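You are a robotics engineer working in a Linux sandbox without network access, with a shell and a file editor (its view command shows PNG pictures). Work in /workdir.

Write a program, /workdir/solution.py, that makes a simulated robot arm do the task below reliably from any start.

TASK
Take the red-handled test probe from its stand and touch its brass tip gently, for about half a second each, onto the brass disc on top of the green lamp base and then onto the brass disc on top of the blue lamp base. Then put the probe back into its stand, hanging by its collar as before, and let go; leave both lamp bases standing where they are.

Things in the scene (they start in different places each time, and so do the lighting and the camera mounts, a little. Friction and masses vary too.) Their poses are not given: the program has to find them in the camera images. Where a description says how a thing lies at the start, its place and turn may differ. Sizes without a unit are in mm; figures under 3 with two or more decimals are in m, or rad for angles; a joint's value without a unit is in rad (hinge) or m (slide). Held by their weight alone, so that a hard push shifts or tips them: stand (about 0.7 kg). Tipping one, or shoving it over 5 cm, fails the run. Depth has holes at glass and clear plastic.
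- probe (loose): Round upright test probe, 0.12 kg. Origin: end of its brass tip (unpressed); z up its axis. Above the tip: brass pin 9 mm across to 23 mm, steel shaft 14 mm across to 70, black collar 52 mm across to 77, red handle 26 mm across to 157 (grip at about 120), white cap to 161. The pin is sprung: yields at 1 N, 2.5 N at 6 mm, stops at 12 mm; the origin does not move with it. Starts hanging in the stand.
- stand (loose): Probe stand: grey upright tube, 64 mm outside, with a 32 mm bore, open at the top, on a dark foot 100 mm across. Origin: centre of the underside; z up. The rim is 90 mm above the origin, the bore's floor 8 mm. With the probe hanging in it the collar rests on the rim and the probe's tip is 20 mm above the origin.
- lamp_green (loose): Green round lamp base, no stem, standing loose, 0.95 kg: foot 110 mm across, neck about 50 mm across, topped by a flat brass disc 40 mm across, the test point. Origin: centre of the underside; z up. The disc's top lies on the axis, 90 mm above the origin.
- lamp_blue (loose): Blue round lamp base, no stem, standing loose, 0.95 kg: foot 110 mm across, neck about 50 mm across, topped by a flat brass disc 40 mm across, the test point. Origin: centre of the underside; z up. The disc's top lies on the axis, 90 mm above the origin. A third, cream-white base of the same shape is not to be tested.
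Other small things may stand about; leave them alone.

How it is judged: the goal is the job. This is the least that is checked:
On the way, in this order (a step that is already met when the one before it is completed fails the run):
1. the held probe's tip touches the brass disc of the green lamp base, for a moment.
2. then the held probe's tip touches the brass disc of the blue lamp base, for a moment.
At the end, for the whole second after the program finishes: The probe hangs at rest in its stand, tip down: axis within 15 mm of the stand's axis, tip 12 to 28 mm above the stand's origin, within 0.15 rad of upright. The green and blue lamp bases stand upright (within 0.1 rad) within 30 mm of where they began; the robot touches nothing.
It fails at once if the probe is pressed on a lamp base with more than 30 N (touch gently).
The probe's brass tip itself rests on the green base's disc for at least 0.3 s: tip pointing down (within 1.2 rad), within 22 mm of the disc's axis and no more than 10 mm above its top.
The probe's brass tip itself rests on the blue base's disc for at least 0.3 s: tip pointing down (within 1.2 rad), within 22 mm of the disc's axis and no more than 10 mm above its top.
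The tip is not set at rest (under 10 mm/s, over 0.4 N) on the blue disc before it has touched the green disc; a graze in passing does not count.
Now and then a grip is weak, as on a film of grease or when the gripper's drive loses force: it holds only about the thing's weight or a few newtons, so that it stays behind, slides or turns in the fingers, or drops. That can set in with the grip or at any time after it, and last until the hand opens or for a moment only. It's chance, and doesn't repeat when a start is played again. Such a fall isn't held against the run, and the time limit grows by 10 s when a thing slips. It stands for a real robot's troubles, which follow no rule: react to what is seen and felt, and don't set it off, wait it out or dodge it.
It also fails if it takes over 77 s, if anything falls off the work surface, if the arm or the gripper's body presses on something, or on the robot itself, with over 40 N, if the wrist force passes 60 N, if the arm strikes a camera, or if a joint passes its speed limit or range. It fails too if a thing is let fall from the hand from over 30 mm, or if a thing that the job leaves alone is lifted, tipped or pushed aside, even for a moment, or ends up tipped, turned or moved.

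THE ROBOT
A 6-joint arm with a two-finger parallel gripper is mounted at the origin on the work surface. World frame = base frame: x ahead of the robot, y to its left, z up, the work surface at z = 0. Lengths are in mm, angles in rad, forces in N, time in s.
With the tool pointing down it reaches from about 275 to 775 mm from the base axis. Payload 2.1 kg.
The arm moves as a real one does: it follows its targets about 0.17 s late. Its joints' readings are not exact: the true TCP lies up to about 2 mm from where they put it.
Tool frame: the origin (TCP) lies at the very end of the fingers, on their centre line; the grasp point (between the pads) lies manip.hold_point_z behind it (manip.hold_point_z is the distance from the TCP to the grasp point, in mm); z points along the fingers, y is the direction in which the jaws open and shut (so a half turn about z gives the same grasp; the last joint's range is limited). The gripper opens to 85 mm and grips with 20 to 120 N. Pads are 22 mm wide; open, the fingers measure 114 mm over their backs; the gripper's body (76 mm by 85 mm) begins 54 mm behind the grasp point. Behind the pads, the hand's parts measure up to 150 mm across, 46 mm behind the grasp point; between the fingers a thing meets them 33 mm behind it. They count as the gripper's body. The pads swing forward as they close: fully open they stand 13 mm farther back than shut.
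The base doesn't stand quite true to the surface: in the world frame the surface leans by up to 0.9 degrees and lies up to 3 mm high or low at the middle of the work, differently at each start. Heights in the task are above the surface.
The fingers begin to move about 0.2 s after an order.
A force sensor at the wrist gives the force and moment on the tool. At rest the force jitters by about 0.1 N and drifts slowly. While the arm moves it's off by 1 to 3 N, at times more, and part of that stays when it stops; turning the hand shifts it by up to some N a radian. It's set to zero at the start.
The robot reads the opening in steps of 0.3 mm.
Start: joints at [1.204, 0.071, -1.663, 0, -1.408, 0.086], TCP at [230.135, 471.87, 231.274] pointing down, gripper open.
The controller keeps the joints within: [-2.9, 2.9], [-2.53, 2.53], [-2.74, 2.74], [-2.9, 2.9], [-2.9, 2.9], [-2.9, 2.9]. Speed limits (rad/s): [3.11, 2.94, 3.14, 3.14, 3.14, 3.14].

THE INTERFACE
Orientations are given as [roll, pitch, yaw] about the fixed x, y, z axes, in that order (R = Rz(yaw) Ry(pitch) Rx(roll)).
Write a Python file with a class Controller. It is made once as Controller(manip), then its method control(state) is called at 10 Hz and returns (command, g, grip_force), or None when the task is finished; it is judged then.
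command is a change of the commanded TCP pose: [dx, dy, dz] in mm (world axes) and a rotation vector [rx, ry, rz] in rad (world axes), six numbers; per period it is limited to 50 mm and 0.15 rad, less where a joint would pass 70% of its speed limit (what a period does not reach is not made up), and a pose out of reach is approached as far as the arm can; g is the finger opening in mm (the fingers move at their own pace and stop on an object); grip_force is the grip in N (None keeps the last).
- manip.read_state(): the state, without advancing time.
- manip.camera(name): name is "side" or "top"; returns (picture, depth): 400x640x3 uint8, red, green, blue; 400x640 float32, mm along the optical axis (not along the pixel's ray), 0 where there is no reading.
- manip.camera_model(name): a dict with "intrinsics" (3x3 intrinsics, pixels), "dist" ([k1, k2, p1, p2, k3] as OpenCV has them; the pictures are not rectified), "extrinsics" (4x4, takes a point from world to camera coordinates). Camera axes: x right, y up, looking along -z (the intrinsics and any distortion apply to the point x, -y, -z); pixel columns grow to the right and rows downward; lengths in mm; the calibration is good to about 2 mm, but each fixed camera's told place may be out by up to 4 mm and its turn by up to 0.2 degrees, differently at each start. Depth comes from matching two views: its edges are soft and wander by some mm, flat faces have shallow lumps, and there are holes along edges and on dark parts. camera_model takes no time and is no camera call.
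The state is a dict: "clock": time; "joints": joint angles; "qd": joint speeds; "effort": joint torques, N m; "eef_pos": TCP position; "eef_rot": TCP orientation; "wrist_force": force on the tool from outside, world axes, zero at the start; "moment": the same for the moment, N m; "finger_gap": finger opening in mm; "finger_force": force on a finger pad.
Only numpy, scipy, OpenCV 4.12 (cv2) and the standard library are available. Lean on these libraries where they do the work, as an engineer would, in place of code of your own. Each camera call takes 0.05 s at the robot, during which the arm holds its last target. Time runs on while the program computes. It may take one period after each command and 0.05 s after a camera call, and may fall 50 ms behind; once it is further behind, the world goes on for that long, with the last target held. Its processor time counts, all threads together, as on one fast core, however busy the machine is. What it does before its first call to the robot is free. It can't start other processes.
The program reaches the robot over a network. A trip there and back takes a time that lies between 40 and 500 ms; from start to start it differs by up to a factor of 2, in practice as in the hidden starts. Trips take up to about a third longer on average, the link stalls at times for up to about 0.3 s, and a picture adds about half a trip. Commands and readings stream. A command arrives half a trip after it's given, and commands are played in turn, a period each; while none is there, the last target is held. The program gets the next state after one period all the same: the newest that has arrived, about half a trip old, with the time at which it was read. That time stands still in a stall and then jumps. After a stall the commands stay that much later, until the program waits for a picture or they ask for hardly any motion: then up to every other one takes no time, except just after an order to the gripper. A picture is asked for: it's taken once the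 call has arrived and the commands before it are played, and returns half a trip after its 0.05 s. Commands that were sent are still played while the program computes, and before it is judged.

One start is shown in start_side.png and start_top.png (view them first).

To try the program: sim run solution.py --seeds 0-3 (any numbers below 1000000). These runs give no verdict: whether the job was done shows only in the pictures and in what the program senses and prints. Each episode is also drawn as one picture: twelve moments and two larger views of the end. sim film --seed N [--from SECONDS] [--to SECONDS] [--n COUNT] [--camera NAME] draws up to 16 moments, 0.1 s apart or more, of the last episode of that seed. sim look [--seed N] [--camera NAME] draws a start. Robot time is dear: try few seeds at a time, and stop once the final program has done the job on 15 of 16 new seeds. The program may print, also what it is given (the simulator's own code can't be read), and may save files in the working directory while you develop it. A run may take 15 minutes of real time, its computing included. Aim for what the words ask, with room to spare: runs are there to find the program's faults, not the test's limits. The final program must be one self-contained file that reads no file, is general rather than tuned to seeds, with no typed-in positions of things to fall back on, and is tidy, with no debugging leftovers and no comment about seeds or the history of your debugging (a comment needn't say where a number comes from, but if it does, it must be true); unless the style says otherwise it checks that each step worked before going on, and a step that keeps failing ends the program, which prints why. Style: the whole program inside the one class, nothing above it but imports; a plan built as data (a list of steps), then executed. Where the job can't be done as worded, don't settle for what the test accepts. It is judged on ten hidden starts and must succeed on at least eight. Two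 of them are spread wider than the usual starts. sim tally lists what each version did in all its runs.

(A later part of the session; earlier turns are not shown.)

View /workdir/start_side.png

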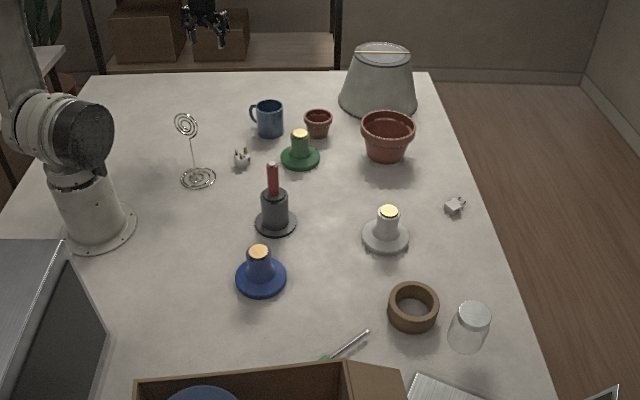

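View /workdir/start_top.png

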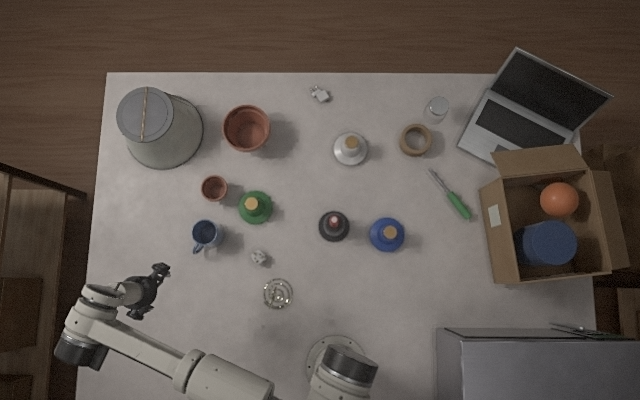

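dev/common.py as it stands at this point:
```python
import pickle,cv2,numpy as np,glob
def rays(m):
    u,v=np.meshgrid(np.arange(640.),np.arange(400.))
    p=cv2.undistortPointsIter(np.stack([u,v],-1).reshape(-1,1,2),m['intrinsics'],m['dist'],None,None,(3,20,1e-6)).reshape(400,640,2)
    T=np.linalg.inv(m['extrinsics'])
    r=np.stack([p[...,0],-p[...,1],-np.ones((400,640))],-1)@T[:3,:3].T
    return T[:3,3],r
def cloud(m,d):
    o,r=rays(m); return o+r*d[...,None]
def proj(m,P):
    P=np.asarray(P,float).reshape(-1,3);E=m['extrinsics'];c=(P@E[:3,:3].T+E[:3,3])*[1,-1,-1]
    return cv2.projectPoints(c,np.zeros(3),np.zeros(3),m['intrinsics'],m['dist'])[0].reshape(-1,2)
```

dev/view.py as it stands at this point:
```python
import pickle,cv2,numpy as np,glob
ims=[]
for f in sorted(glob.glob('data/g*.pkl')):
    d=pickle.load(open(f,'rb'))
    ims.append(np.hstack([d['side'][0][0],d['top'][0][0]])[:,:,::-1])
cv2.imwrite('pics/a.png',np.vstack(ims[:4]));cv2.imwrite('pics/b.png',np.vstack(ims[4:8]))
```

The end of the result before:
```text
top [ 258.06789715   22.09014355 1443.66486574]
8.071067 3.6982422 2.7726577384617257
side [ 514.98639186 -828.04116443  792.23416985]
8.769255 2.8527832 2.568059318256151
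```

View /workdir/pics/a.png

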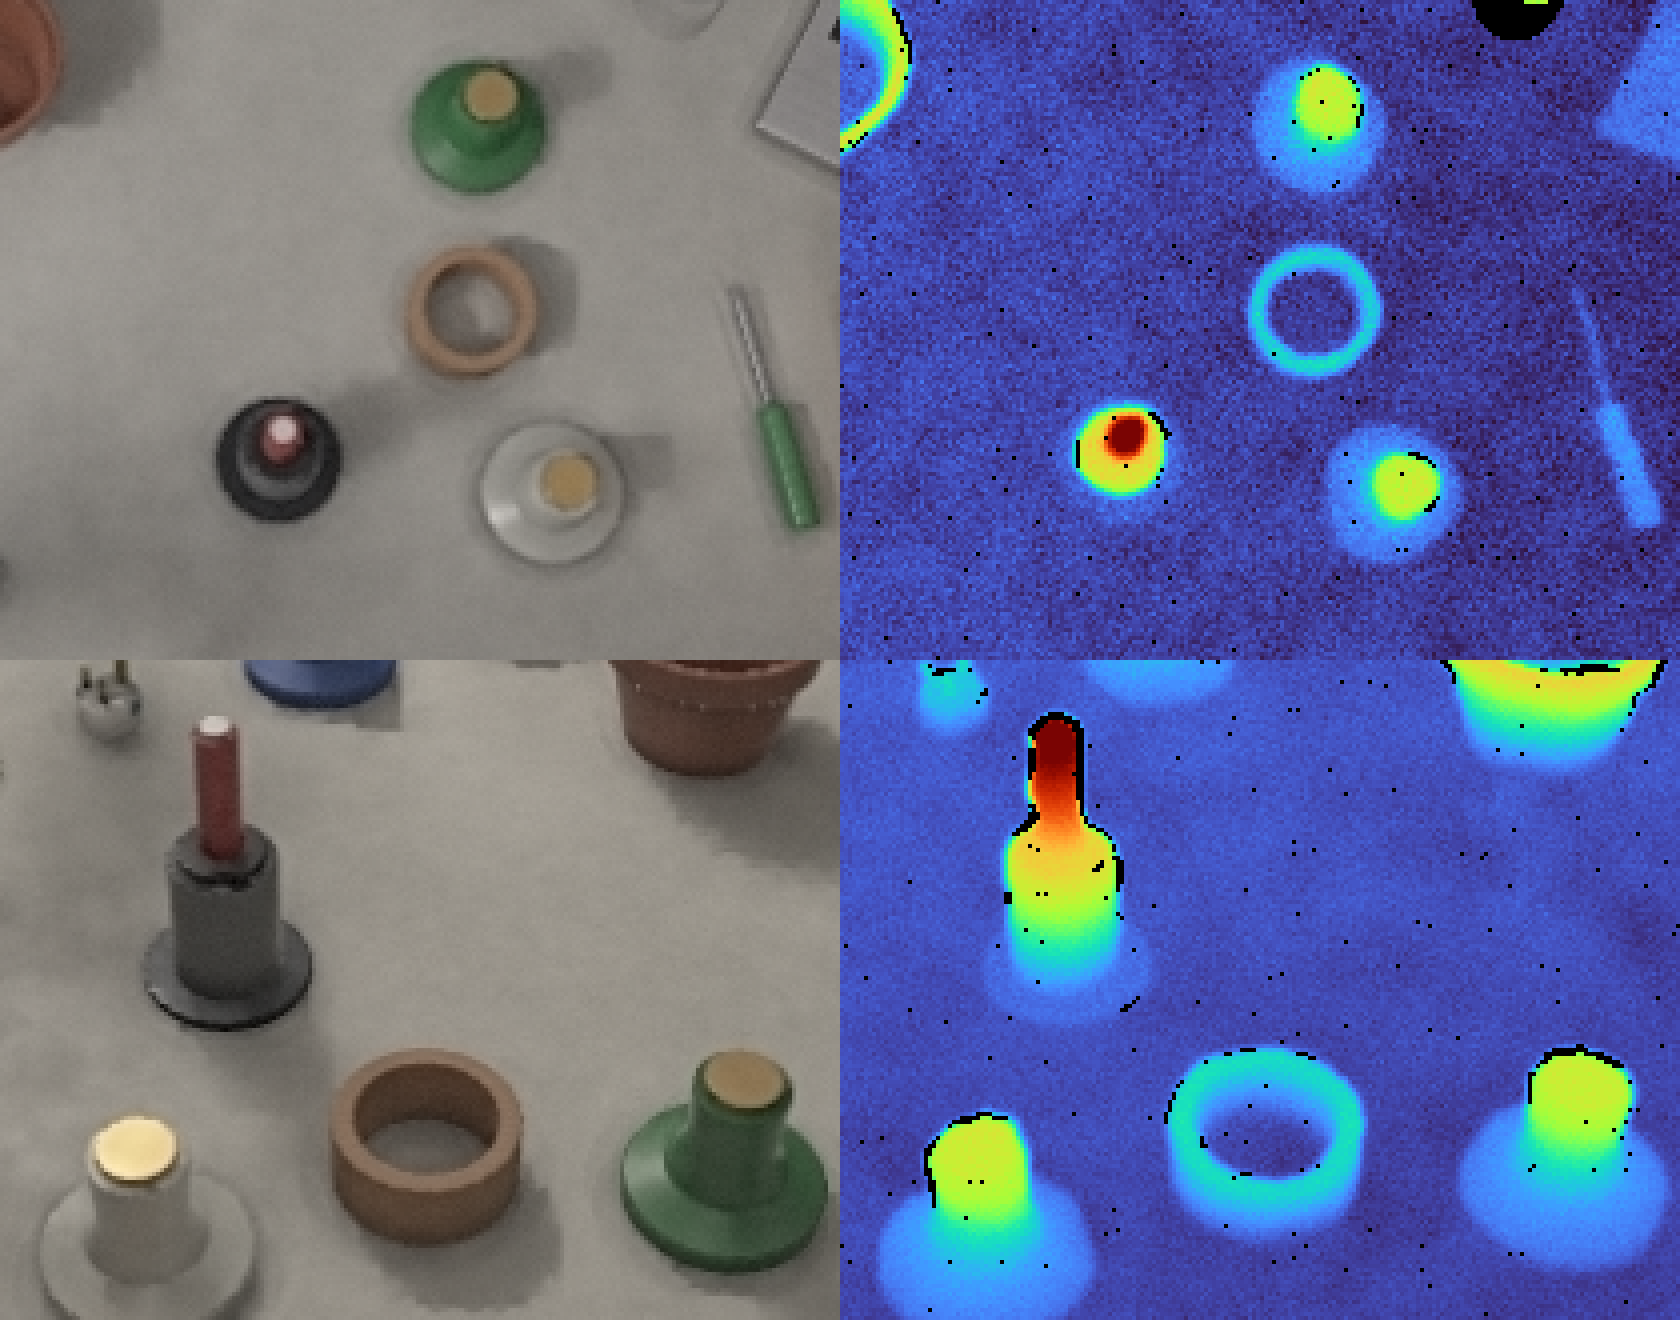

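```bash
cd /workdir; cat > dev/p1.py <<'E'
from common import *
np.set_printoptions(precision=1,suppress=True,linewidth=160)
def plane(P,ok):
    Q=P[::3,::3][ok[::3,::3]];r=np.hypot(Q[:,0],Q[:,1]);Q=Q[(r>200)&(r<800)&(Q[:,0]>150)&(abs(Q[:,1])<450)&(abs(Q[:,2])<25)]
    A=np.c_[Q[:,:2]-[500,0],np.ones(len(Q))];k=np.ones(len(Q),bool)
    for t in (12,8,6,6,6):
        c=np.linalg.lstsq(A[k],Q[k,2],rcond=None)[0];k=abs(A@c-Q[:,2])<t
    return c
for f in sorted(glob.glob('data/g*.pkl')):
    d=pickle.load(open(f,'rb'));print(f)
    for n in ('top','side'):
        im,dp=d[n][0];m=d[n+'_m'];o,R=rays(m);P=cloud(m,dp);c=plane(P,dp>0)
        h=P[...,2]-((P[...,0]-500)*c[0]+P[...,1]*c[1]+c[2]);h[dp==0]=np.nan
        hsv=cv2.cvtColor(im,cv2.COLOR_RGB2HSV);H,S,V=[hsv[...,i].astype(int) for i in range(3)]
        def at(h0):
            t=(h0+c[2]+c[0]*(o[0]-500)+c[1]*o[1]-o[2])/(R[...,2]-c[0]*R[...,0]-c[1]*R[...,1]);return o+R*t[...,None]
        print(' ',n,'plane',c*[1000,1000,1],end=' ')
        br=((H>10)&(H<32)&(S>60)&(abs(h-90)<14)).astype(np.uint8)
        N,L,st,ce=cv2.connectedComponentsWithStats(br);Q=at(90)
        for i in range(1,N):
            if 50<st[i,4]<400:
                p=Q[L==i].mean(0)
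                if p[0]>250 and abs(p[1])<450 and Q[L==i].std(0).max()<13: print(p[:2],'h%.0f'%np.nanmedian(h[L==i]),end=' ')
        red=(((H<6)|(H>170))&(S>80)&(h>100)&(h<190)&(abs(P[...,1])<400))
        N,L,st,ce=cv2.connectedComponentsWithStats(red.astype(np.uint8))
        for i in range(1,N):
            if st[i,4]>15: print('\n     red',st[i,4],P[L==i].mean(0),np.median(hsv[L==i],0),np.median(im[L==i],0),end='')
        print()
E
python3 dev/p1.py
```

```text
data/g00.pkl
  top plane [-0.9 10.4  2.2] [ 699.9 -159.2] h89 [473.8 318.1] h90 [ 400.5 -208. ] h89 
     red 57 [420.4   2.6 142.1] [ 1. 98. 80.] [80. 49. 49.]
  side plane [-4.1 10.7  4.7] [470.2 307. ] h88 [ 694.3 -166.6] h88 [ 399.8 -217. ] h88 
     red 285 [426.4  -9.2 143.9] [  2. 119.  81.] [81. 47. 43.]
data/g01.pkl
  top plane [-14.3   3.3  -2.4] [656.5  -5.3] h88 [ 560.  -316.3] h89 [546.9 234.4] h88 
     red 76 [536.   65.8 132.5] [  1.  103.   83.5] [83.5 51.5 51. ]
  side plane [-14.7  -0.3  -2.3] [550.6 221.3] h89 [662.3 -19.1] h90 [ 563.7 -326.3] h87 
     red 253 [547.7  47.1 136.2] [  2. 111.  86.] [86. 51. 48.]
data/g02.pkl
  top plane [13.7  2.4 -5.8] [612.3  -6.4] h89 [ 509.2 -273.3] h90 [420.4 259.3] h90 
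     red 45 [ 516.2 -115.4  143.6] [ 2. 94. 81.] [81. 52. 50.]
  side plane [15.7  1.8 -4. ] [421.  251.1] h87 [612.3  -8. ] h89 [ 509.4 -273.6] h89 
     red 300 [ 525.  -127.8  135.5] [  3. 110.  73.] [73. 45. 42.]
data/g03.pkl
  top plane [ 4.9 10.3  1.8] [702.2 -53.4] h92 [466.6 186.7] h89 [ 427.1 -323.2] h88 
     red 25 [489.3 -57.2 157.5] [ 0. 90. 74.] [74. 47. 47.]
  side plane [ 5.9 11.5 -1.4] [464.7 181.1] h88 [ 426.4 -323.7] h89 
     red 260 [494.7 -62.1 134.2] [  3. 102.  75.] [75. 48. 45.]
data/g04.pkl
  top plane [-0.9 14.4 -2.2] [695.7  10.9] h87 [ 539.7 -205.3] h90 [367.2 207.6] h88 
     red 76 [540.  -36.6 135.7] [ 1.  96.  76.5] [76.5 47.5 47.5]
  side plane [ 0.6 15.2  2.5] [368.6 197.3] h88 [695.3   5. ] h89 [ 540.8 -211.5] h89 
     red 279 [548.7 -53.  141. ] [  2. 111.  83.] [83. 50. 47.]
data/g05.pkl
  top plane [-11.7  -3.1  -1.2] [665.   -4.2] h89 [555.6 347.9] h88 [ 465.6 -251.6] h89 
     red 71 [541.7 -71.  134.2] [  1.  94. 107.] [107.  65.  64.]
  side plane [-10.5  -0.3   4.9] [553.9 340. ] h88 [665.4 -11.3] h88 [ 466.9 -252.6] h90 
     red 243 [549.3 -85.7 148.4] [ 2. 98. 92.] [92. 57. 55.]
data/g06.pkl
  top plane [-10.6  -0.5   3.5] [597.5 -78.7] h90 [439.5 262.5] h89 [ 413.1 -251.8] h90 
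     red 21 [539.4  63.2 160.7] [ 1. 90. 95.] [95. 63. 62.]
  side plane [-8.5  2.2  0.5] [442.8 263.6] h89 [601.1 -77. ] h88 [ 414.8 -246.7] h90 
     red 264 [553.5  62.  141.5] [  2.  117.   78.5] [78.5 44.  42. ]
data/g07.pkl
  top plane [ 8.7 10.8  1.2] [595.1  -5.5] h89 [484.5 275.4] h90 [ 477.7 -220.1] h90 
     red 52 [488.2  84.  143.2] [  0. 121.  59.] [59.  28.5 28.5]
  side plane [ 7.2 12.3  4.5] [483.8 266.4] h88 [594.1  -7.4] h89 [ 477.2 -222.2] h90 
     red 204 [497.9  75.4 146.5] [ 3. 97. 89.] [89. 58. 55.]
```

```bash
cd /workdir; cat > dev/explore.py <<'E'
import numpy as np, pickle
from scipy.spatial.transform import Rotation as Ro
class Controller:
    def __init__(s, manip):
        s.m=manip; s.log=[]; s.pics=[]; st=manip.read_state()
        s.p=st['eef_pos'].copy(); s.R=Ro.from_euler('xyz',st['eef_rot']); s.g=85; s.gen=s.run()
    def down(s,yaw): return Ro.from_euler('xyz',[np.pi,0,yaw])
    def move(s,p,R=None,v=250):
        R=s.R if R is None else R
        d=np.array(p,float)-s.p; r=(R*s.R.inv()).as_rotvec()
        n=int(np.ceil(max(np.linalg.norm(d)/v*15,np.linalg.norm(r)/0.12*1.5,2)))
        u=np.linspace(0,1,n+1);u=np.diff(3*u*u-2*u**3)
        for k in u:
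            s.p=s.p+d*k; yield np.r_[d*k,r*k]
        s.R=R
    def wait(s,n):
        for _ in range(n): yield np.zeros(6)
    def pic(s,tag):
        yield from s.wait(5)
        s.pics.append((tag,s.m.camera('side'),s.m.camera('top'),s.m.read_state()))
    def run(s):
        P=np.array([419.,-2,0]); G=np.array([697,-163,0.])
        z=lambda h:np.array([0,0,h])
        yield from s.pic('start')
        yield from s.move(s.p+z(40))
        yield from s.move(P+z(270),s.down(np.pi/2))
        yield from s.move(P+z(215)); yield from s.pic('hover90')
        yield from s.move(P+z(215),s.down(0)); yield from s.pic('hover0')
        yield from s.move(P+z(215),s.down(np.pi/2))
        yield from s.move(P+z(124),v=100); yield from s.pic('open')
        s.g=0; yield from s.wait(10); yield from s.pic('closed')
        yield from s.move(P+z(250),v=100); yield from s.pic('lift90')
        yield from s.move(P+z(250),s.down(np.pi/4)); yield from s.pic('lift45')
        yield from s.move(P+z(250),s.down(0)); yield from s.pic('lift0')
        yield from s.move(P+z(280),Ro.from_rotvec([.5,.4,0])*s.down(0)); yield from s.pic('tilt')
        yield from s.move(P+z(280),Ro.from_rotvec([-.5,-.6,0])*s.down(0.5)); yield from s.pic('tilt2')
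        yield from s.move(P+z(250),s.down(np.pi/2))
        yield from s.move(G+z(250)); yield from s.move(G+z(210)); yield from s.pic('G')
        for i in range(26):
            s.p=s.p-z(1); yield np.r_[0,0,-1.,0,0,0]
        yield from s.pic('touch')
        yield from s.move(G+z(250));yield from s.move(P+z(250));yield from s.move(P+z(205));yield from s.pic('P')
        yield from s.move(P+z(124),v=60); yield from s.wait(5); s.g=85; yield from s.wait(10)
        yield from s.move(P+z(250)); yield from s.pic('end')
    def control(s,state):
        try: c=next(s.gen)
        except StopIteration:
            pickle.dump((s.log,s.pics,{n:s.m.camera_model(n) for n in('side','top')}),open('/workdir/data/ex0.pkl','wb')); return None
        s.log.append((state,s.p.copy(),s.g)); return c,s.g,60
E
sim run dev/explore.py --seeds 0
cat > dev/v3.py <<'E'
from common import *
np.set_printoptions(precision=2,suppress=True,linewidth=200)
log,pics,M=pickle.load(open('data/ex0.pkl','rb'))
T=[]
for tag,sd,tp,st in pics[1:]:
    u,v=proj(M['side'],st['eef_pos'])[0].astype(int);v=max(v,60)
    im,dp=sd;P=cloud(M['side'],dp)
    h=cv2.applyColorMap(np.clip((P[...,1]-st['eef_pos'][1]+80)/160*255,0,255).astype(np.uint8),cv2.COLORMAP_TURBO);h[dp==0]=0
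    f=lambda a:cv2.resize(a[v-60:v+70,u-45:u+45],None,fx=3,fy=3,interpolation=cv2.INTER_CUBIC)
    t=np.hstack([f(np.clip(im[:,:,::-1]*1.4,0,255).astype(np.uint8)),f(h)]);cv2.putText(t,tag,(5,20),0,.6,(0,255,255));T.append(t)
cv2.imwrite('pics/a.png',np.vstack([np.hstack(T[i:i+3]) for i in range(0,12,3)]))
for st,p,g in log[::2]: print('%.2f'%st['clock'],st['eef_pos'],p-st['eef_pos'],st['wrist_force'],st['moment']*1000,g,'%.1f %.1f'%(st['finger_gap'],st['finger_force']))
E
python3 dev/v3.py
```

View /workdir/pics/a.png

```text
seed 0: ran (45.64 s, 0.12 s of it while the program computed)
  peaks (forces smoothed over 0.04 s; joint_speed as a share of its limit): {'wrist_N': 10.08, 'joint_speed': 0.53}
seed 0 drawn, picture: /workdir/pics/film_9_0.png
1 run
0.00 [230.04 471.69 230.87] [0. 0. 0.] [0. 0. 0.] [-0.04 -0.62  0.37] 85 85.4 0.0
0.15 [230.04 471.69 230.87] [0.01 0.   0.  ] [-0.02  0.11 -0.07] [4.26 6.02 1.89] 85 85.4 0.0
0.34 [230.04 471.69 230.86] [0.   0.   0.01] [-0.1   0.01  0.16] [-3.67 -4.72  3.52] 85 85.1 0.0
1.02 [230.04 471.69 230.86] [ 0.    0.   29.64] [ 0.38  0.07 -0.23] [-5.15  7.93  4.64] 85 85.1 0.0
1.22 [229.79 471.05 235.16] [ 0.84 -0.81 35.71] [ 0.9   0.41 -1.93] [ 11.12 -15.63  -4.68] 85 85.1 0.0
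1.42 [230.34 472.47 262.48] [  4.67 -13.23   8.37] [-0.58  0.46 -0.52] [ -3.36   3.62 -12.08] 85 85.1 0.0
1.62 [231.36 469.14 270.88] [ 11.85 -30.44  -0.07] [-0.03  1.04  0.72] [24.47  8.99  0.49] 85 85.1 0.0
1.82 [236.13 456.77 270.97] [ 18.47 -46.63  -0.21] [-0.32  0.6  -0.88] [16.07  1.8   1.04] 85 85.1 0.0
2.02 [244.85 435.34 271.33] [ 23.73 -60.25  -0.63] [-0.35  0.35  0.06] [19.76 27.28 -3.44] 85 85.1 0.0
2.22 [256.55 406.26 271.45] [ 27.98 -71.17  -0.83] [-1.88 -0.5   0.23] [ 8.58 25.06 -0.19] 85 85.1 0.0
2.42 [271.4  369.28 271.51] [ 30.46 -77.63  -0.97] [-0.29  0.59 -1.14] [13.68 23.31  2.04] 85 85.1 0.0
2.62 [287.6  328.92 271.53] [ 32.35 -82.62  -1.07] [ 0.03 -0.32 -0.22] [11.4  20.78  8.39] 85 85.1 0.0
2.83 [305.07 285.32 271.49] [ 33.12 -84.75  -1.12] [-0.75  1.15  0.25] [ -0.26  17.67 -10.35] 85 85.1 0.0
3.02 [322.43 241.92 271.43] [ 33.54 -85.93  -1.14] [-1.49 -2.61  1.72] [ 3.76  0.39 -6.49] 85 85.1 0.0
3.22 [340.59 196.4  271.35] [ 32.11 -82.33  -1.13] [-1.04 -1.44  0.96] [13.79  5.58  8.45] 85 85.1 0.0
3.42 [358.86 150.33 271.24] [ 28.88 -73.97  -1.09] [-1.4  -0.03  0.82] [-10.13  16.78  -2.  ] 85 85.1 0.0
3.62 [373.68 110.25 270.89] [ 26.83 -65.88  -0.8 ] [-1.28 -0.47 -1.85] [-19.33  20.4    3.57] 85 85.1 0.0
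3.82 [388.24  73.13 270.81] [ 22.13 -53.51  -0.77] [ 1.25  0.03 -0.22] [-18.65   2.    -9.9 ] 85 85.1 0.0
4.02 [400.47  41.84 270.67] [ 16.27 -38.18  -0.66] [-1.14  1.4   0.55] [ 8.13 15.45 -5.22] 85 85.1 0.0
4.22 [409.79  17.93 270.55] [  9.21 -19.93  -0.55] [ 0.01 -0.96  0.72] [-3.17  1.   -3.72] 85 85.1 0.0
4.42 [416.07   3.21 270.55] [  2.93  -5.21 -28.05] [-1.39  0.38 -0.19] [ 2.91 15.23 -3.05] 85 85.1 0.0
4.62 [419.58  -1.2  266.82] [ -0.58  -0.8  -51.82] [-0.15 -0.55  0.97] [-1.16 28.72 -0.4 ] 85 85.1 0.0
4.83 [419.2   -1.41 237.19] [ -0.2   -0.59 -22.19] [-0.21  0.06 -1.47] [ 5.49 16.82  6.23] 85 85.1 0.0
5.02 [418.57  -1.62 217.74] [ 0.43 -0.38 -2.74] [-0.54 -0.39 -0.74] [ 9.61 30.93  0.38] 85 85.1 0.0
5.22 [419.32  -1.71 216.07] [-0.32 -0.29 -1.07] [-0.65 -0.38  0.3 ] [-0.51 21.9   9.  ] 85 85.1 0.0
5.88 [419.1   -1.81 215.42] [-0.1  -0.19 -0.42] [-0.67 -0.35  0.25] [ 4.64 21.91 14.41] 85 85.1 0.0
6.07 [419.09  -1.81 215.41] [-0.09 -0.19 -0.41] [-0.62  0.58  0.35] [14.17  9.    6.45] 85 85.1 0.0
6.28 [419.09  -1.81 215.37] [-0.09 -0.19 -0.37] [-1.3   0.05 -0.03] [17.29 21.03 -2.75] 85 85.1 0.0
6.47 [419.07  -1.81 215.31] [-0.07 -0.19 -0.31] [-1.06  0.39  0.38] [13.73 23.79 -4.54] 85 85.1 0.0
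6.67 [419.06  -1.82 215.26] [-0.06 -0.18 -0.26] [ 1.14 -0.03 -0.19] [20.18  0.83 -3.12] 85 85.1 0.0
6.88 [419.04  -1.82 215.18] [-0.04 -0.18 -0.18] [ 0.58 -0.14  1.23] [24.71 -4.89 -5.73] 85 85.1 0.0
7.07 [419.03  -1.81 215.13] [-0.03 -0.19 -0.13] [-0.22 -0.2   0.64] [-7.08 -8.97  2.94] 85 85.1 0.0
7.27 [419.02  -1.82 215.08] [-0.02 -0.18 -0.08] [-0.19  0.56 -0.28] [ -2.43 -18.55  -3.79] 85 85.1 0.0
7.46 [419.    -1.83 215.06] [-0.   -0.17 -0.06] [0.44 0.5  0.07] [-15.64 -22.64  -5.39] 85 85.1 0.0
7.67 [419.    -1.83 215.04] [ 0.   -0.17 -0.04] [ 0.21 -0.23 -0.87] [ -9.5  -33.6  -17.84] 85 85.1 0.0
7.88 [419.    -1.83 215.03] [ 0.   -0.17 -0.03] [ 1.02 -0.05  0.18] [-17.23 -30.19 -18.21] 85 85.1 0.0
8.07 [419.01  -1.93 215.05] [-0.01 -0.07 -0.05] [ 0.75 -0.43  0.11] [-20.07 -33.9  -17.97] 85 85.1 0.0
8.72 [419.09  -1.81 215.39] [-0.09 -0.19 -0.39] [ 0.92 -0.59  0.13] [-22.69 -26.9  -13.75] 85 85.1 0.0
8.93 [419.09  -1.82 215.4 ] [-0.09 -0.18 -0.4 ] [-0.04 -0.66  0.24] [-22.29 -21.49 -10.4 ] 85 85.1 0.0
9.12 [419.09  -1.81 215.39] [-0.09 -0.19 -0.39] [ 0.73 -0.74  0.64] [-17.31 -15.45 -23.97] 85 85.1 0.0
9.33 [419.09  -1.82 215.41] [-0.09 -0.18 -0.41] [ 1.26 -0.47 -0.49] [ -8.07 -23.91 -11.46] 85 85.1 0.0
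9.52 [419.1   -1.82 215.41] [-0.1  -0.18 -0.41] [-0.02 -0.15 -0.57] [-21.26 -14.83  -0.  ] 85 85.1 0.0
9.72 [419.1   -1.81 215.4 ] [-0.1  -0.19 -0.4 ] [ 0.05 -0.29 -1.  ] [-13.78 -25.74   2.49] 85 85.1 0.0
9.93 [419.1   -1.81 215.41] [-0.1  -0.19 -0.41] [ 0.14  0.46 -0.61] [ 3.49 -7.46  0.51] 85 85.1 0.0
10.13 [419.09  -1.81 215.39] [-0.09 -0.19 -0.39] [ 0.85  0.7  -1.64] [11.41 -5.14 -6.58] 85 85.1 0.0
10.32 [419.09  -1.82 215.4 ] [-0.09 -0.18 -0.4 ] [0.32 0.   0.08] [ 9.32 10.37  4.83] 85 85.1 0.0
10.53 [419.09  -1.82 215.4 ] [-0.09 -0.18 -0.4 ] [-0.06 -0.21  0.44] [ 0.23 21.89  7.13] 85 85.1 0.0
10.72 [419.09  -1.82 215.4 ] [-0.09 -0.18 -5.44] [-0.22 -0.37  0.41] [ 9.24 21.9   3.53] 85 85.1 0.0
10.93 [419.09  -1.82 215.4 ] [ -0.09  -0.18 -18.44] [-0.72 -0.07 -0.23] [-2.1  36.55 -0.69] 85 85.1 0.0
11.13 [419.36  -1.73 210.19] [ -0.36  -0.27 -31.01] [-1.   -0.56  0.25] [ 7.27 34.76 -2.71] 85 85.1 0.0
11.33 [419.18  -1.81 197.14] [ -0.18  -0.19 -37.32] [-1.56 -0.21 -0.2 ] [-7.2  20.46 -5.64] 85 85.1 0.0
11.53 [419.14  -1.82 180.44] [ -0.14  -0.18 -38.4 ] [-0.94 -0.2  -0.84] [18.61 20.94  1.18] 85 85.1 0.0
11.73 [419.1   -1.83 160.62] [ -0.1   -0.17 -31.58] [ 0.71 -0.99  0.38] [-0.33 13.93  4.32] 85 85.1 0.0
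11.93 [419.06  -1.83 143.79] [ -0.06  -0.17 -19.79] [ 0.24 -0.76  0.35] [18.01  8.91 -3.33] 85 85.1 0.0
12.12 [418.99  -1.83 130.75] [ 0.01 -0.17 -6.75] [ 0.02 -0.34 -0.14] [ 8.83 15.61 -7.41] 85 85.1 0.0
12.33 [419.05  -1.83 125.16] [-0.05 -0.17 -1.16] [-0.64  0.69  0.34] [24.47 29.16 -1.98] 85 85.1 0.0
12.52 [419.24  -1.81 124.72] [-0.24 -0.19 -0.72] [-0.65  0.43 -0.15] [19.37 22.54  4.14] 0 85.1 0.0
13.21 [419.1   -1.83 124.41] [-0.1  -0.17 -0.41] [-0.58  0.35  0.16] [21.38 23.7  -0.1 ] 0 85.1 0.0
13.41 [419.09  -1.82 124.4 ] [-0.09 -0.18 -0.4 ] [-0.69  0.13  0.03] [13.74 29.2  -2.69] 0 75.0 0.0
13.61 [419.1   -1.82 124.41] [-0.1  -0.18 -0.41] [-0.57  0.52  0.27] [ 3.74 27.97 -2.54] 0 45.9 0.0
13.82 [419.27  -1.82 124.55] [-0.27 -0.18 -0.55] [-0.65  0.25 10.18] [ 48.59 229.08   0.19] 0 24.8 58.5
14.02 [419.27  -1.82 124.55] [-0.27 -0.18 -0.55] [-0.83  0.28 10.3 ] [ 36.61 239.43  -7.17] 0 24.8 58.5
14.22 [419.27  -1.82 124.56] [-0.27 -0.18 -0.56] [-0.96  0.21 10.2 ] [ 32.75 242.46  -3.26] 0 24.8 58.5
14.42 [419.28  -1.82 124.57] [-0.28 -0.18 -0.57] [-0.83  0.64 10.32] [ 34.31 245.8   -9.74] 0 24.8 58.5
15.05 [419.27  -1.82 124.55] [-0.27 -0.18  3.34] [-0.78  0.22 10.26] [ 42.95 230.54  13.01] 0 24.8 58.5
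15.26 [419.22  -1.82 124.61] [-0.22 -0.18 13.79] [0.33 0.28 2.33] [   7.32 -111.34   -5.4 ] 0 24.8 58.6
15.45 [418.3   -1.87 128.84] [ 0.7  -0.13 24.92] [-0.13  0.69 -1.26] [ 8.74 27.62  0.33] 0 24.8 58.8
15.66 [419.03  -1.79 141.56] [-0.03 -0.21 30.64] [ 0.98 -0.43 -2.3 ] [8.78 1.88 1.51] 0 24.8 58.8
15.86 [419.11  -1.78 157.03] [-0.11 -0.22 34.94] [-0.3   0.53 -2.12] [11.18 36.31 -8.44] 0 24.8 58.8
16.06 [419.22  -1.76 175.65] [-0.22 -0.24 35.64] [ 0.32 -0.43 -1.32] [ 1.94 12.76 -3.83] 0 24.8 58.8
16.25 [419.23  -1.76 194.43] [-0.23 -0.24 33.98] [-0.17 -0.8  -1.38] [-8.15 26.17  0.45] 0 24.8 58.8
16.40 [419.23  -1.75 208.8 ] [-0.23 -0.25 32.76] [-1.87 -0.78 -1.08] [-1.13 29.93  7.71] 0 24.8 58.8
16.65 [419.32  -1.74 227.6 ] [-0.32 -0.26 21.39] [-0.72  0.21 -1.37] [ 8.75 19.12  1.68] 0 24.8 58.8
16.85 [419.1   -1.77 238.89] [-0.1  -0.23 11.11] [-0.25 -0.07 -0.81] [ 2.85 17.6  -7.8 ] 0 24.8 58.8
17.06 [419.19  -1.76 247.79] [-0.19 -0.24  2.21] [-0.31 -0.22 -0.64] [-1.27 12.9   8.78] 0 24.8 58.8
17.26 [419.05  -1.77 250.02] [-0.05 -0.23 -0.02] [-0.64  0.15 -1.26] [ 1.95 29.43 -4.46] 0 24.8 58.8
17.98 [419.08  -1.81 250.39] [-0.08 -0.19 -0.39] [-0.91  0.13 -1.5 ] [-5.93 33.14  3.36] 0 24.8 58.8
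18.17 [419.09  -1.81 250.4 ] [-0.09 -0.19 -0.4 ] [-0.64  0.1  -2.02] [ 9.8  11.89 -2.02] 0 24.8 58.8
18.37 [419.09  -1.82 250.43] [-0.09 -0.18 -0.43] [-0.4  -0.36 -0.28] [-9.58 20.63  4.84] 0 24.8 58.8
18.57 [419.1   -1.82 250.5 ] [-0.1  -0.18 -0.5 ] [-0.98  0.87 -0.73] [14.22  7.03 -7.44] 0 24.8 58.8
18.77 [419.11  -1.87 250.57] [-0.11 -0.13 -0.57] [ 0.33  0.09 -0.48] [ 1.47  0.72 -4.82] 0 24.8 58.8
18.97 [419.12  -1.9  250.63] [-0.12 -0.1  -0.63] [-0.01  0.28 -2.11] [-5.86 -8.11 -1.63] 0 24.8 58.8
19.17 [419.12  -1.92 250.65] [-0.12 -0.08 -0.65] [ 0.35  0.12 -1.33] [8.37 0.28 1.41] 0 24.8 58.8
19.37 [419.12  -1.92 250.65] [-0.12 -0.08 -0.65] [-0.08  0.12 -1.74] [4.01 2.72 5.06] 0 24.8 58.8
20.02 [419.11  -1.92 250.45] [-0.11 -0.08 -0.45] [ 0.17  0.4  -1.83] [ 10.84 -11.55   2.98] 0 24.8 58.8
20.22 [419.1   -1.85 250.41] [-0.1  -0.15 -0.41] [-0.54 -0.3  -1.2 ] [-4.26  5.74 -8.72] 0 24.8 58.8
20.41 [419.09  -1.86 250.39] [-0.09 -0.14 -0.39] [ 0.34  0.49 -1.42] [-14.49  -1.75   0.67] 0 24.8 58.8
20.61 [419.09  -1.86 250.43] [-0.09 -0.14 -0.43] [ 1.56 -0.06 -2.08] [-11.92 -14.56 -13.43] 0 24.8 58.8
20.81 [419.1   -1.86 250.43] [-0.1  -0.14 -0.43] [-0.48 -0.92 -1.31] [-19.93  -9.77  -3.62] 0 24.8 58.8
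21.02 [419.1   -1.85 250.43] [-0.1  -0.15 -0.43] [ 0.39 -0.3  -1.27] [-15.56 -18.7   -7.02] 0 24.8 58.8
21.22 [419.09  -1.84 250.42] [-0.09 -0.16 -0.42] [ 1.11 -0.81 -1.01] [-15.38  -9.15  -5.98] 0 24.8 58.8
21.84 [419.11  -1.82 250.41] [-0.11 -0.18  3.38] [ 0.72 -0.41 -1.19] [-17.62 -10.89 -10.13] 0 24.8 58.8
22.05 [418.47  -1.01 251.29] [ 0.53 -0.99 11.22] [ 0.11 -0.26 -1.29] [-10.83   1.17  -5.02] 0 24.8 58.8
22.25 [418.34  -0.9  256.74] [ 0.66 -1.1  15.49] [-0.58 -0.69 -1.09] [-90.71 -64.9    3.14] 0 24.8 58.8
22.45 [418.41  -1.69 264.29] [ 0.59 -0.31 14.68] [ 0.45  0.39 -1.33] [-214.11 -181.42   -8.15] 0 24.8 58.9
22.64 [418.96  -2.26 272.07] [0.04 0.26 7.93] [-0.72 -1.18 -1.33] [-363.65 -278.04  -11.05] 0 24.8 58.9
22.85 [419.55  -3.1  276.93] [-0.55  1.1   3.07] [ 1.35 -0.16 -2.1 ] [-433.91 -352.21  -17.59] 0 24.8 58.9
23.05 [419.06  -1.84 280.17] [-0.06 -0.16 -0.17] [-0.08 -1.02 -0.81] [-447.33 -352.1    -6.23] 0 24.8 58.9
23.71 [419.09  -1.8  280.45] [-0.09 -0.2  -0.45] [ 0.4  -0.67 -1.72] [-458.34 -356.62   -3.8 ] 0 24.8 58.9
23.91 [419.42  -2.18 280.2 ] [-0.42  0.18 -0.2 ] [ 1.04 -1.14 -1.72] [-461.67 -372.96  -13.06] 0 24.8 58.9
24.06 [419.29  -2.45 279.5 ] [-0.29  0.45  0.5 ] [ 0.45 -0.45 -2.88] [-464.75 -361.32   -2.99] 0 24.8 58.9
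24.30 [418.89  -1.62 280.28] [ 0.11 -0.38 -0.28] [ 1.16 -0.67 -2.13] [-358.74 -299.79  -10.67] 0 24.8 58.9
24.50 [419.64  -2.27 280.41] [-0.64  0.27 -0.41] [ 0.73 -2.   -1.91] [-310.78 -275.37    0.62] 0 24.8 58.9
24.71 [418.82  -2.84 278.58] [0.18 0.84 1.42] [-0.43 -0.96 -1.58] [-149.53 -156.4    -7.36] 0 24.8 58.9
24.91 [418.27  -2.71 279.5 ] [0.73 0.71 0.5 ] [ 0.13  0.52 -1.6 ] [ 11.01 -34.99 -10.19] 0 24.8 58.9
25.09 [417.88  -3.   279.76] [1.12 1.   0.24] [ 1.05  0.31 -2.12] [134.48 108.52  -2.33] 0 24.8 58.9
25.30 [417.84  -2.99 279.99] [1.16 0.99 0.01] [ 0.25 -0.97 -0.71] [274.86 273.84   0.37] 0 24.8 58.9
25.50 [418.14  -2.48 280.02] [ 0.86  0.48 -0.02] [ 1.02 -0.27 -1.35] [344.66 385.96   1.15] 0 24.8 58.9
25.69 [418.44  -1.76 279.99] [ 0.56 -0.24  0.01] [-0.91 -0.23 -0.76] [376.75 457.46  -0.84] 0 24.8 58.9
25.90 [418.77  -1.42 280.18] [ 0.23 -0.58 -0.18] [ 0.26  0.04 -1.33] [403.57 504.53   5.82] 0 24.8 58.9
26.58 [419.1   -1.86 280.41] [-0.1  -0.14 -1.56] [ 0.16 -0.33 -1.06] [405.21 491.49  -5.94] 0 24.8 58.9
26.78 [419.05  -1.42 279.76] [-0.05 -0.58 -3.96] [ 0.16 -0.93 -1.18] [392.04 506.6    2.71] 0 24.8 58.9
26.92 [418.76  -1.31 278.14] [ 0.24 -0.69 -6.72] [ 0.31  0.38 -1.64] [392.6  500.11   0.82] 0 24.8 59.0
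27.18 [418.99  -2.79 276.71] [  0.01   0.79 -10.39] [ 0.31 -0.4  -0.72] [334.85 458.47  -0.76] 0 24.8 59.0
27.38 [418.37  -0.65 273.73] [  0.63  -1.35 -12.66] [ 0.1   0.22 -2.25] [337.09 470.67  12.16] 0 24.8 58.9
27.58 [418.1   -1.67 270.55] [  0.9   -0.33 -14.29] [ 0.15  0.94 -1.05] [237.98 426.81   7.8 ] 0 24.8 58.9
27.77 [418.33  -2.37 266.16] [  0.67   0.37 -13.69] [-0.41  0.65 -0.84] [154.28 361.59   0.57] 0 24.8 58.8
27.98 [418.59  -2.74 261.07] [  0.41   0.74 -10.77] [-0.23 -0.39 -1.84] [ 82.72 275.43  20.75] 0 24.8 58.8
28.18 [418.97  -2.61 256.16] [ 2.04 -0.55 -6.16] [-0.11  0.44 -1.9 ] [ 39.16 174.21   0.34] 0 24.8 58.8
28.38 [419.27  -2.32 252.23] [16.62 -9.46 -2.23] [ 0.31  0.36 -0.79] [20.61 69.26  0.82] 0 24.8 58.8
28.42 [419.33  -2.27 251.6 ] [ 43.11 -24.89  -1.6 ] [-1.64 -0.05 -0.39] [ 8.53 61.66  4.14] 0 24.8 58.8
28.77 [423.56  -4.14 251.07] [ 73.77 -43.22  -1.07] [-1.27  0.59 -1.01] [ 12.74  25.56 -11.22] 0 24.8 58.8
28.98 [436.01 -11.4  251.29] [101.2  -59.06  -1.29] [ 0.38  1.72 -0.88] [17.15 59.43  8.73] 0 24.8 58.8
29.18 [461.33 -26.14 251.  ] [117.45 -68.4   -1.  ] [-0.16 -0.97 -1.66] [21.55 45.77 -3.54] 0 24.8 58.8
29.38 [496.85 -46.73 250.96] [121.82 -70.91  -0.96] [-1.33 -0.41 -0.67] [17.16 38.58 -1.64] 0 24.8 58.8
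29.57 [535.   -68.66 250.85] [118.56 -69.18  -0.85] [-2.06  0.46 -2.09] [18.45 42.4  -4.42] 0 24.8 58.8
29.77 [576.21 -92.65 250.61] [103.9  -60.57  -0.61] [-1.75  2.29 -0.27] [11.95 39.11 -3.2 ] 0 24.8 58.8
29.98 [ 617.6  -116.78  250.25] [ 77.38 -45.06  -0.25] [ 0.6   1.31 -2.33] [11.16  2.53  3.04] 0 24.8 58.8
30.15 [ 647.05 -133.98  249.85] [ 49.95 -29.02 -10.22] [-1.87 -0.25 -0.64] [-7.29 -4.88 -5.68] 0 24.8 58.8
30.38 [ 678.81 -152.62  249.08] [ 18.19 -10.38 -39.08] [ 0.5   0.8  -2.09] [ 1.57 -4.4   1.66] 0 24.8 58.8
30.57 [ 693.3  -161.19  248.31] [  3.7   -1.81 -38.31] [-0.06 -1.27 -1.68] [-13.84 -14.88   3.79] 0 24.8 58.8
30.78 [ 697.54 -162.98  238.02] [ -0.54  -0.02 -28.02] [-0.74  1.6  -0.69] [ -3.47 -21.27  -1.43] 0 24.8 58.9
30.98 [ 696.3  -162.71  213.97] [ 0.7  -0.29 -4.97] [-0.75  0.1  -1.68] [-3.06 24.64 -8.5 ] 0 24.8 58.9
31.66 [ 697.14 -162.84  210.59] [-0.14 -0.16 -3.59] [-0.39  0.21 -1.43] [ 0.29 19.58 -5.66] 0 24.8 58.9
31.82 [ 697.12 -162.85  209.5 ] [-0.12 -0.15 -4.5 ] [-0.01  0.21 -0.95] [-4.45 13.4  -0.49] 0 24.8 58.9
32.06 [ 697.06 -162.84  207.1 ] [-0.06 -0.16 -4.1 ] [-0.56  0.55 -0.82] [13.81 22.91  1.7 ] 0 24.8 58.9
32.27 [ 697.12 -162.84  205.81] [-0.12 -0.16 -4.81] [-0.66 -0.02 -1.13] [ 1.65 16.33 -1.15] 0 24.8 58.9
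32.47 [ 697.08 -162.84  203.84] [-0.08 -0.16 -4.84] [-0.85  0.26 -0.92] [ 12.2   24.29 -11.73] 0 24.8 58.9
32.67 [ 697.08 -162.84  201.85] [-0.08 -0.16 -4.85] [-0.47 -0.38 -1.36] [-5.58 14.78 -2.54] 0 24.8 58.9
32.87 [ 697.08 -162.85  199.86] [-0.08 -0.15 -4.86] [-0.56 -0.11 -1.02] [ 4.86 41.25 -0.64] 0 24.8 58.9
33.06 [ 697.08 -162.84  197.94] [-0.08 -0.16 -4.94] [-1.07  0.21 -0.86] [-2.23 27.65 -0.2 ] 0 24.8 58.9
33.26 [ 697.08 -162.84  195.95] [-0.08 -0.16 -4.95] [-0.06  0.27 -1.07] [ 1.22 22.82  2.78] 0 24.8 58.9
33.47 [ 697.08 -162.84  193.85] [-0.08 -0.16 -4.85] [-0.76  0.26 -0.72] [ 3.02 18.07 -2.96] 0 24.8 58.9
33.67 [ 697.12 -162.85  192.06] [-0.12 -0.15 -5.06] [-0.58  0.01  0.53] [18.08 96.64 -3.79] 0 24.8 58.9
33.87 [ 697.13 -162.85  190.02] [-0.13 -0.15 -5.02] [-0.78  0.2   1.03] [34.48 95.05 -1.2 ] 0 24.8 58.9
34.06 [ 697.12 -162.84  188.08] [-0.12 -0.16 -4.08] [-0.4   0.02  1.44] [ 42.83 107.18  -1.3 ] 0 24.8 58.9
34.27 [ 697.12 -162.85  185.98] [-0.12 -0.15 -1.98] [-0.74  0.04  1.79] [ 65.1  106.57  -4.23] 0 24.8 59.0
34.47 [ 697.12 -162.85  184.62] [-0.12 -0.15 -0.62] [-0.38  0.1   1.81] [66.07 52.69 -5.75] 0 24.8 59.1
35.17 [ 697.12 -162.8   184.37] [-0.12 -0.2  32.63] [-0.33 -0.12  2.1 ] [16.39 51.34  4.93] 0 24.8 59.1
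35.38 [ 696.28 -162.65  187.72] [ 0.72 -0.35 62.28] [ 0.4   0.25 -0.37] [-29.42 -99.03  -4.25] 0 24.8 59.2
35.58 [ 697.18 -162.8   222.87] [-7.96  4.31 27.13] [ 1.19 -1.45 -0.9 ] [-2.42 24.19 -5.65] 0 24.8 59.1
35.77 [ 696.75 -162.43  246.67] [-28.66  16.17   3.33] [ 0.27  0.17 -1.8 ] [-23.52  19.3   13.43] 0 24.8 59.1
35.98 [ 685.45 -156.31  248.77] [-48.5   28.09   1.23] [ 0.15 -0.23 -0.67] [-17.07   2.19  -2.97] 0 24.8 59.1
36.18 [ 664.18 -143.85  249.66] [-65.04  37.52   0.34] [-1.48  0.04 -1.95] [ -9.69 -22.95   8.7 ] 0 24.8 59.1
36.38 [ 632.75 -125.51  250.35] [-74.75  43.01  -0.35] [-1.33 -0.06 -2.49] [-12.72   3.22  -8.04] 0 24.8 59.1
36.58 [ 596.49 -104.41  250.8 ] [-79.64  45.74  -0.8 ] [ 0.17  0.75 -1.69] [-3.15 19.86  3.05] 0 24.8 59.1
36.77 [555.55 -80.66 251.07] [-76.5   43.88  -1.07] [-1.04  1.91 -0.12] [ 6.24 14.79 -6.04] 0 24.8 59.1
36.98 [514.75 -57.04 251.18] [-66.84  38.3   -1.18] [ 0.46  0.78 -0.89] [-0.22 26.77  4.86] 0 24.8 59.1
37.17 [477.91 -35.51 251.2 ] [-51.13  29.    -1.2 ] [-0.97 -0.73 -0.75] [-3.98 17.13 -2.23] 0 24.8 59.1
37.38 [446.46 -17.35 251.14] [-27.46  15.35  -1.14] [-0.44 -0.36 -0.4 ] [ 0.94 34.19  3.89] 0 24.8 59.1
37.58 [427.41  -6.35 251.11] [ -8.41   4.35 -34.45] [-0.78 -0.37 -1.71] [11.16 50.14  2.98] 0 24.8 59.1
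37.77 [420.54  -2.32 247.16] [ -1.54   0.32 -42.16] [-1.24 -0.74 -0.23] [ 6.91 35.52  2.37] 0 24.8 59.1
37.98 [418.72  -2.16 215.9 ] [  0.28   0.16 -10.9 ] [ 0.29 -0.12 -2.09] [-8.44 15.24 -2.74] 0 24.8 59.1
38.17 [418.93  -1.99 206.21] [ 0.07 -0.01 -1.21] [-0.66 -0.48 -1.14] [-10.21   9.06  -8.86] 0 24.8 59.1
38.83 [419.1   -1.85 205.35] [-0.1  -0.15 -2.42] [-0.23 -0.17 -1.15] [-21.77   9.84   8.12] 0 24.8 59.1
39.04 [419.15  -1.84 205.14] [-0.15 -0.16 -7.84] [-0.18  0.17 -1.49] [-6.61 12.96  1.32] 0 24.8 59.1
39.23 [419.27  -1.83 202.93] [ -0.27  -0.17 -13.99] [-1.17  0.85 -1.45] [10.21 22.85  1.19] 0 24.8 59.1
39.44 [419.15  -1.84 196.18] [ -0.15  -0.16 -17.49] [-1.    0.03 -0.55] [-10.75   9.12   0.58] 0 24.8 59.1
39.63 [419.11  -1.84 187.74] [ -0.11  -0.16 -20.35] [ 0.32  0.61 -0.54] [13.23 20.86  1.83] 0 24.8 59.1
39.83 [419.09  -1.85 177.41] [ -0.09  -0.15 -21.53] [-0.38  0.13 -1.32] [12.16 20.01 -6.08] 0 24.8 59.1
40.03 [419.14  -1.85 166.53] [ -0.14  -0.15 -21.53] [-0.95  1.01 -1.96] [10.17 15.4   0.85] 0 24.8 59.1
40.23 [419.1   -1.86 155.14] [ -0.1   -0.14 -19.55] [-1.11  0.13 -1.2 ] [-8.57 20.7  10.76] 0 24.8 59.1
40.43 [419.08  -1.85 144.51] [ -0.08  -0.15 -16.02] [-0.77  0.41 -1.28] [12.98 36.39 -2.27] 0 24.8 59.1
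40.63 [419.11  -1.86 135.7 ] [ -0.11  -0.14 -11.16] [-0.7   0.02 -0.72] [ 9.2  16.42 -0.51] 0 24.8 59.1
40.83 [419.07  -1.86 128.87] [-0.07 -0.14 -4.87] [-1.18  0.41 -1.34] [11.8  13.49 -0.46] 0 24.8 59.1
41.03 [419.06  -1.85 125.24] [-0.06 -0.15 -1.24] [-1.07  0.34 -1.11] [ 9.96 31.52  0.49] 0 24.8 59.1
41.24 [419.14  -1.85 124.63] [-0.14 -0.15 -0.63] [-0.85  0.35  0.34] [  8.06 123.26  -2.69] 0 24.8 59.1
41.43 [419.21  -1.85 124.62] [-0.21 -0.15 -0.62] [-0.81  0.25  0.92] [  2.67 148.5    6.67] 85 24.8 59.1
41.64 [419.23  -1.85 124.61] [-0.23 -0.15 -0.61] [-0.94  0.17  3.4 ] [ 15.37 173.28   4.91] 85 24.8 59.4
41.83 [419.09  -1.86 124.29] [-0.09 -0.14 -0.29] [-0.68  0.25  0.18] [14.2  24.69 -3.23] 85 46.6 0.0
42.03 [419.08  -1.86 124.28] [-0.08 -0.14 -0.28] [-0.6   0.22  0.15] [17.32 25.14 -9.53] 85 76.4 0.0
42.23 [419.08  -1.86 124.28] [-0.08 -0.14 -0.28] [-0.56  0.19  0.36] [ 9.8  21.17  7.05] 85 85.1 0.0
42.44 [419.08  -1.86 124.28] [-0.08 -0.14 19.41] [-0.61  0.12  0.29] [-6.4  12.9   5.37] 85 85.1 0.0
42.64 [418.06  -1.97 125.37] [ 0.94 -0.03 61.63] [-0.26 -0.34 -0.93] [13.47 12.85 -1.04] 85 85.1 0.0
42.84 [418.71  -1.89 149.46] [ 0.29 -0.11 80.85] [ 1.12  0.23 -0.46] [ 7.63 16.64  2.4 ] 85 85.1 0.0
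43.03 [419.54  -1.8  190.23] [-0.54 -0.2  59.77] [-0.17  1.34  0.87] [ 0.14 17.64 -0.65] 85 85.1 0.0
43.23 [419.92  -1.76 230.84] [-0.92 -0.24 19.16] [-0.53 -0.08  1.77] [ 7.19 20.1  -5.34] 85 85.1 0.0
43.44 [419.43  -1.81 248.29] [-0.43 -0.19  1.71] [-0.74 -0.09 -0.16] [ 1.79 30.04 -8.98] 85 85.1 0.0
```

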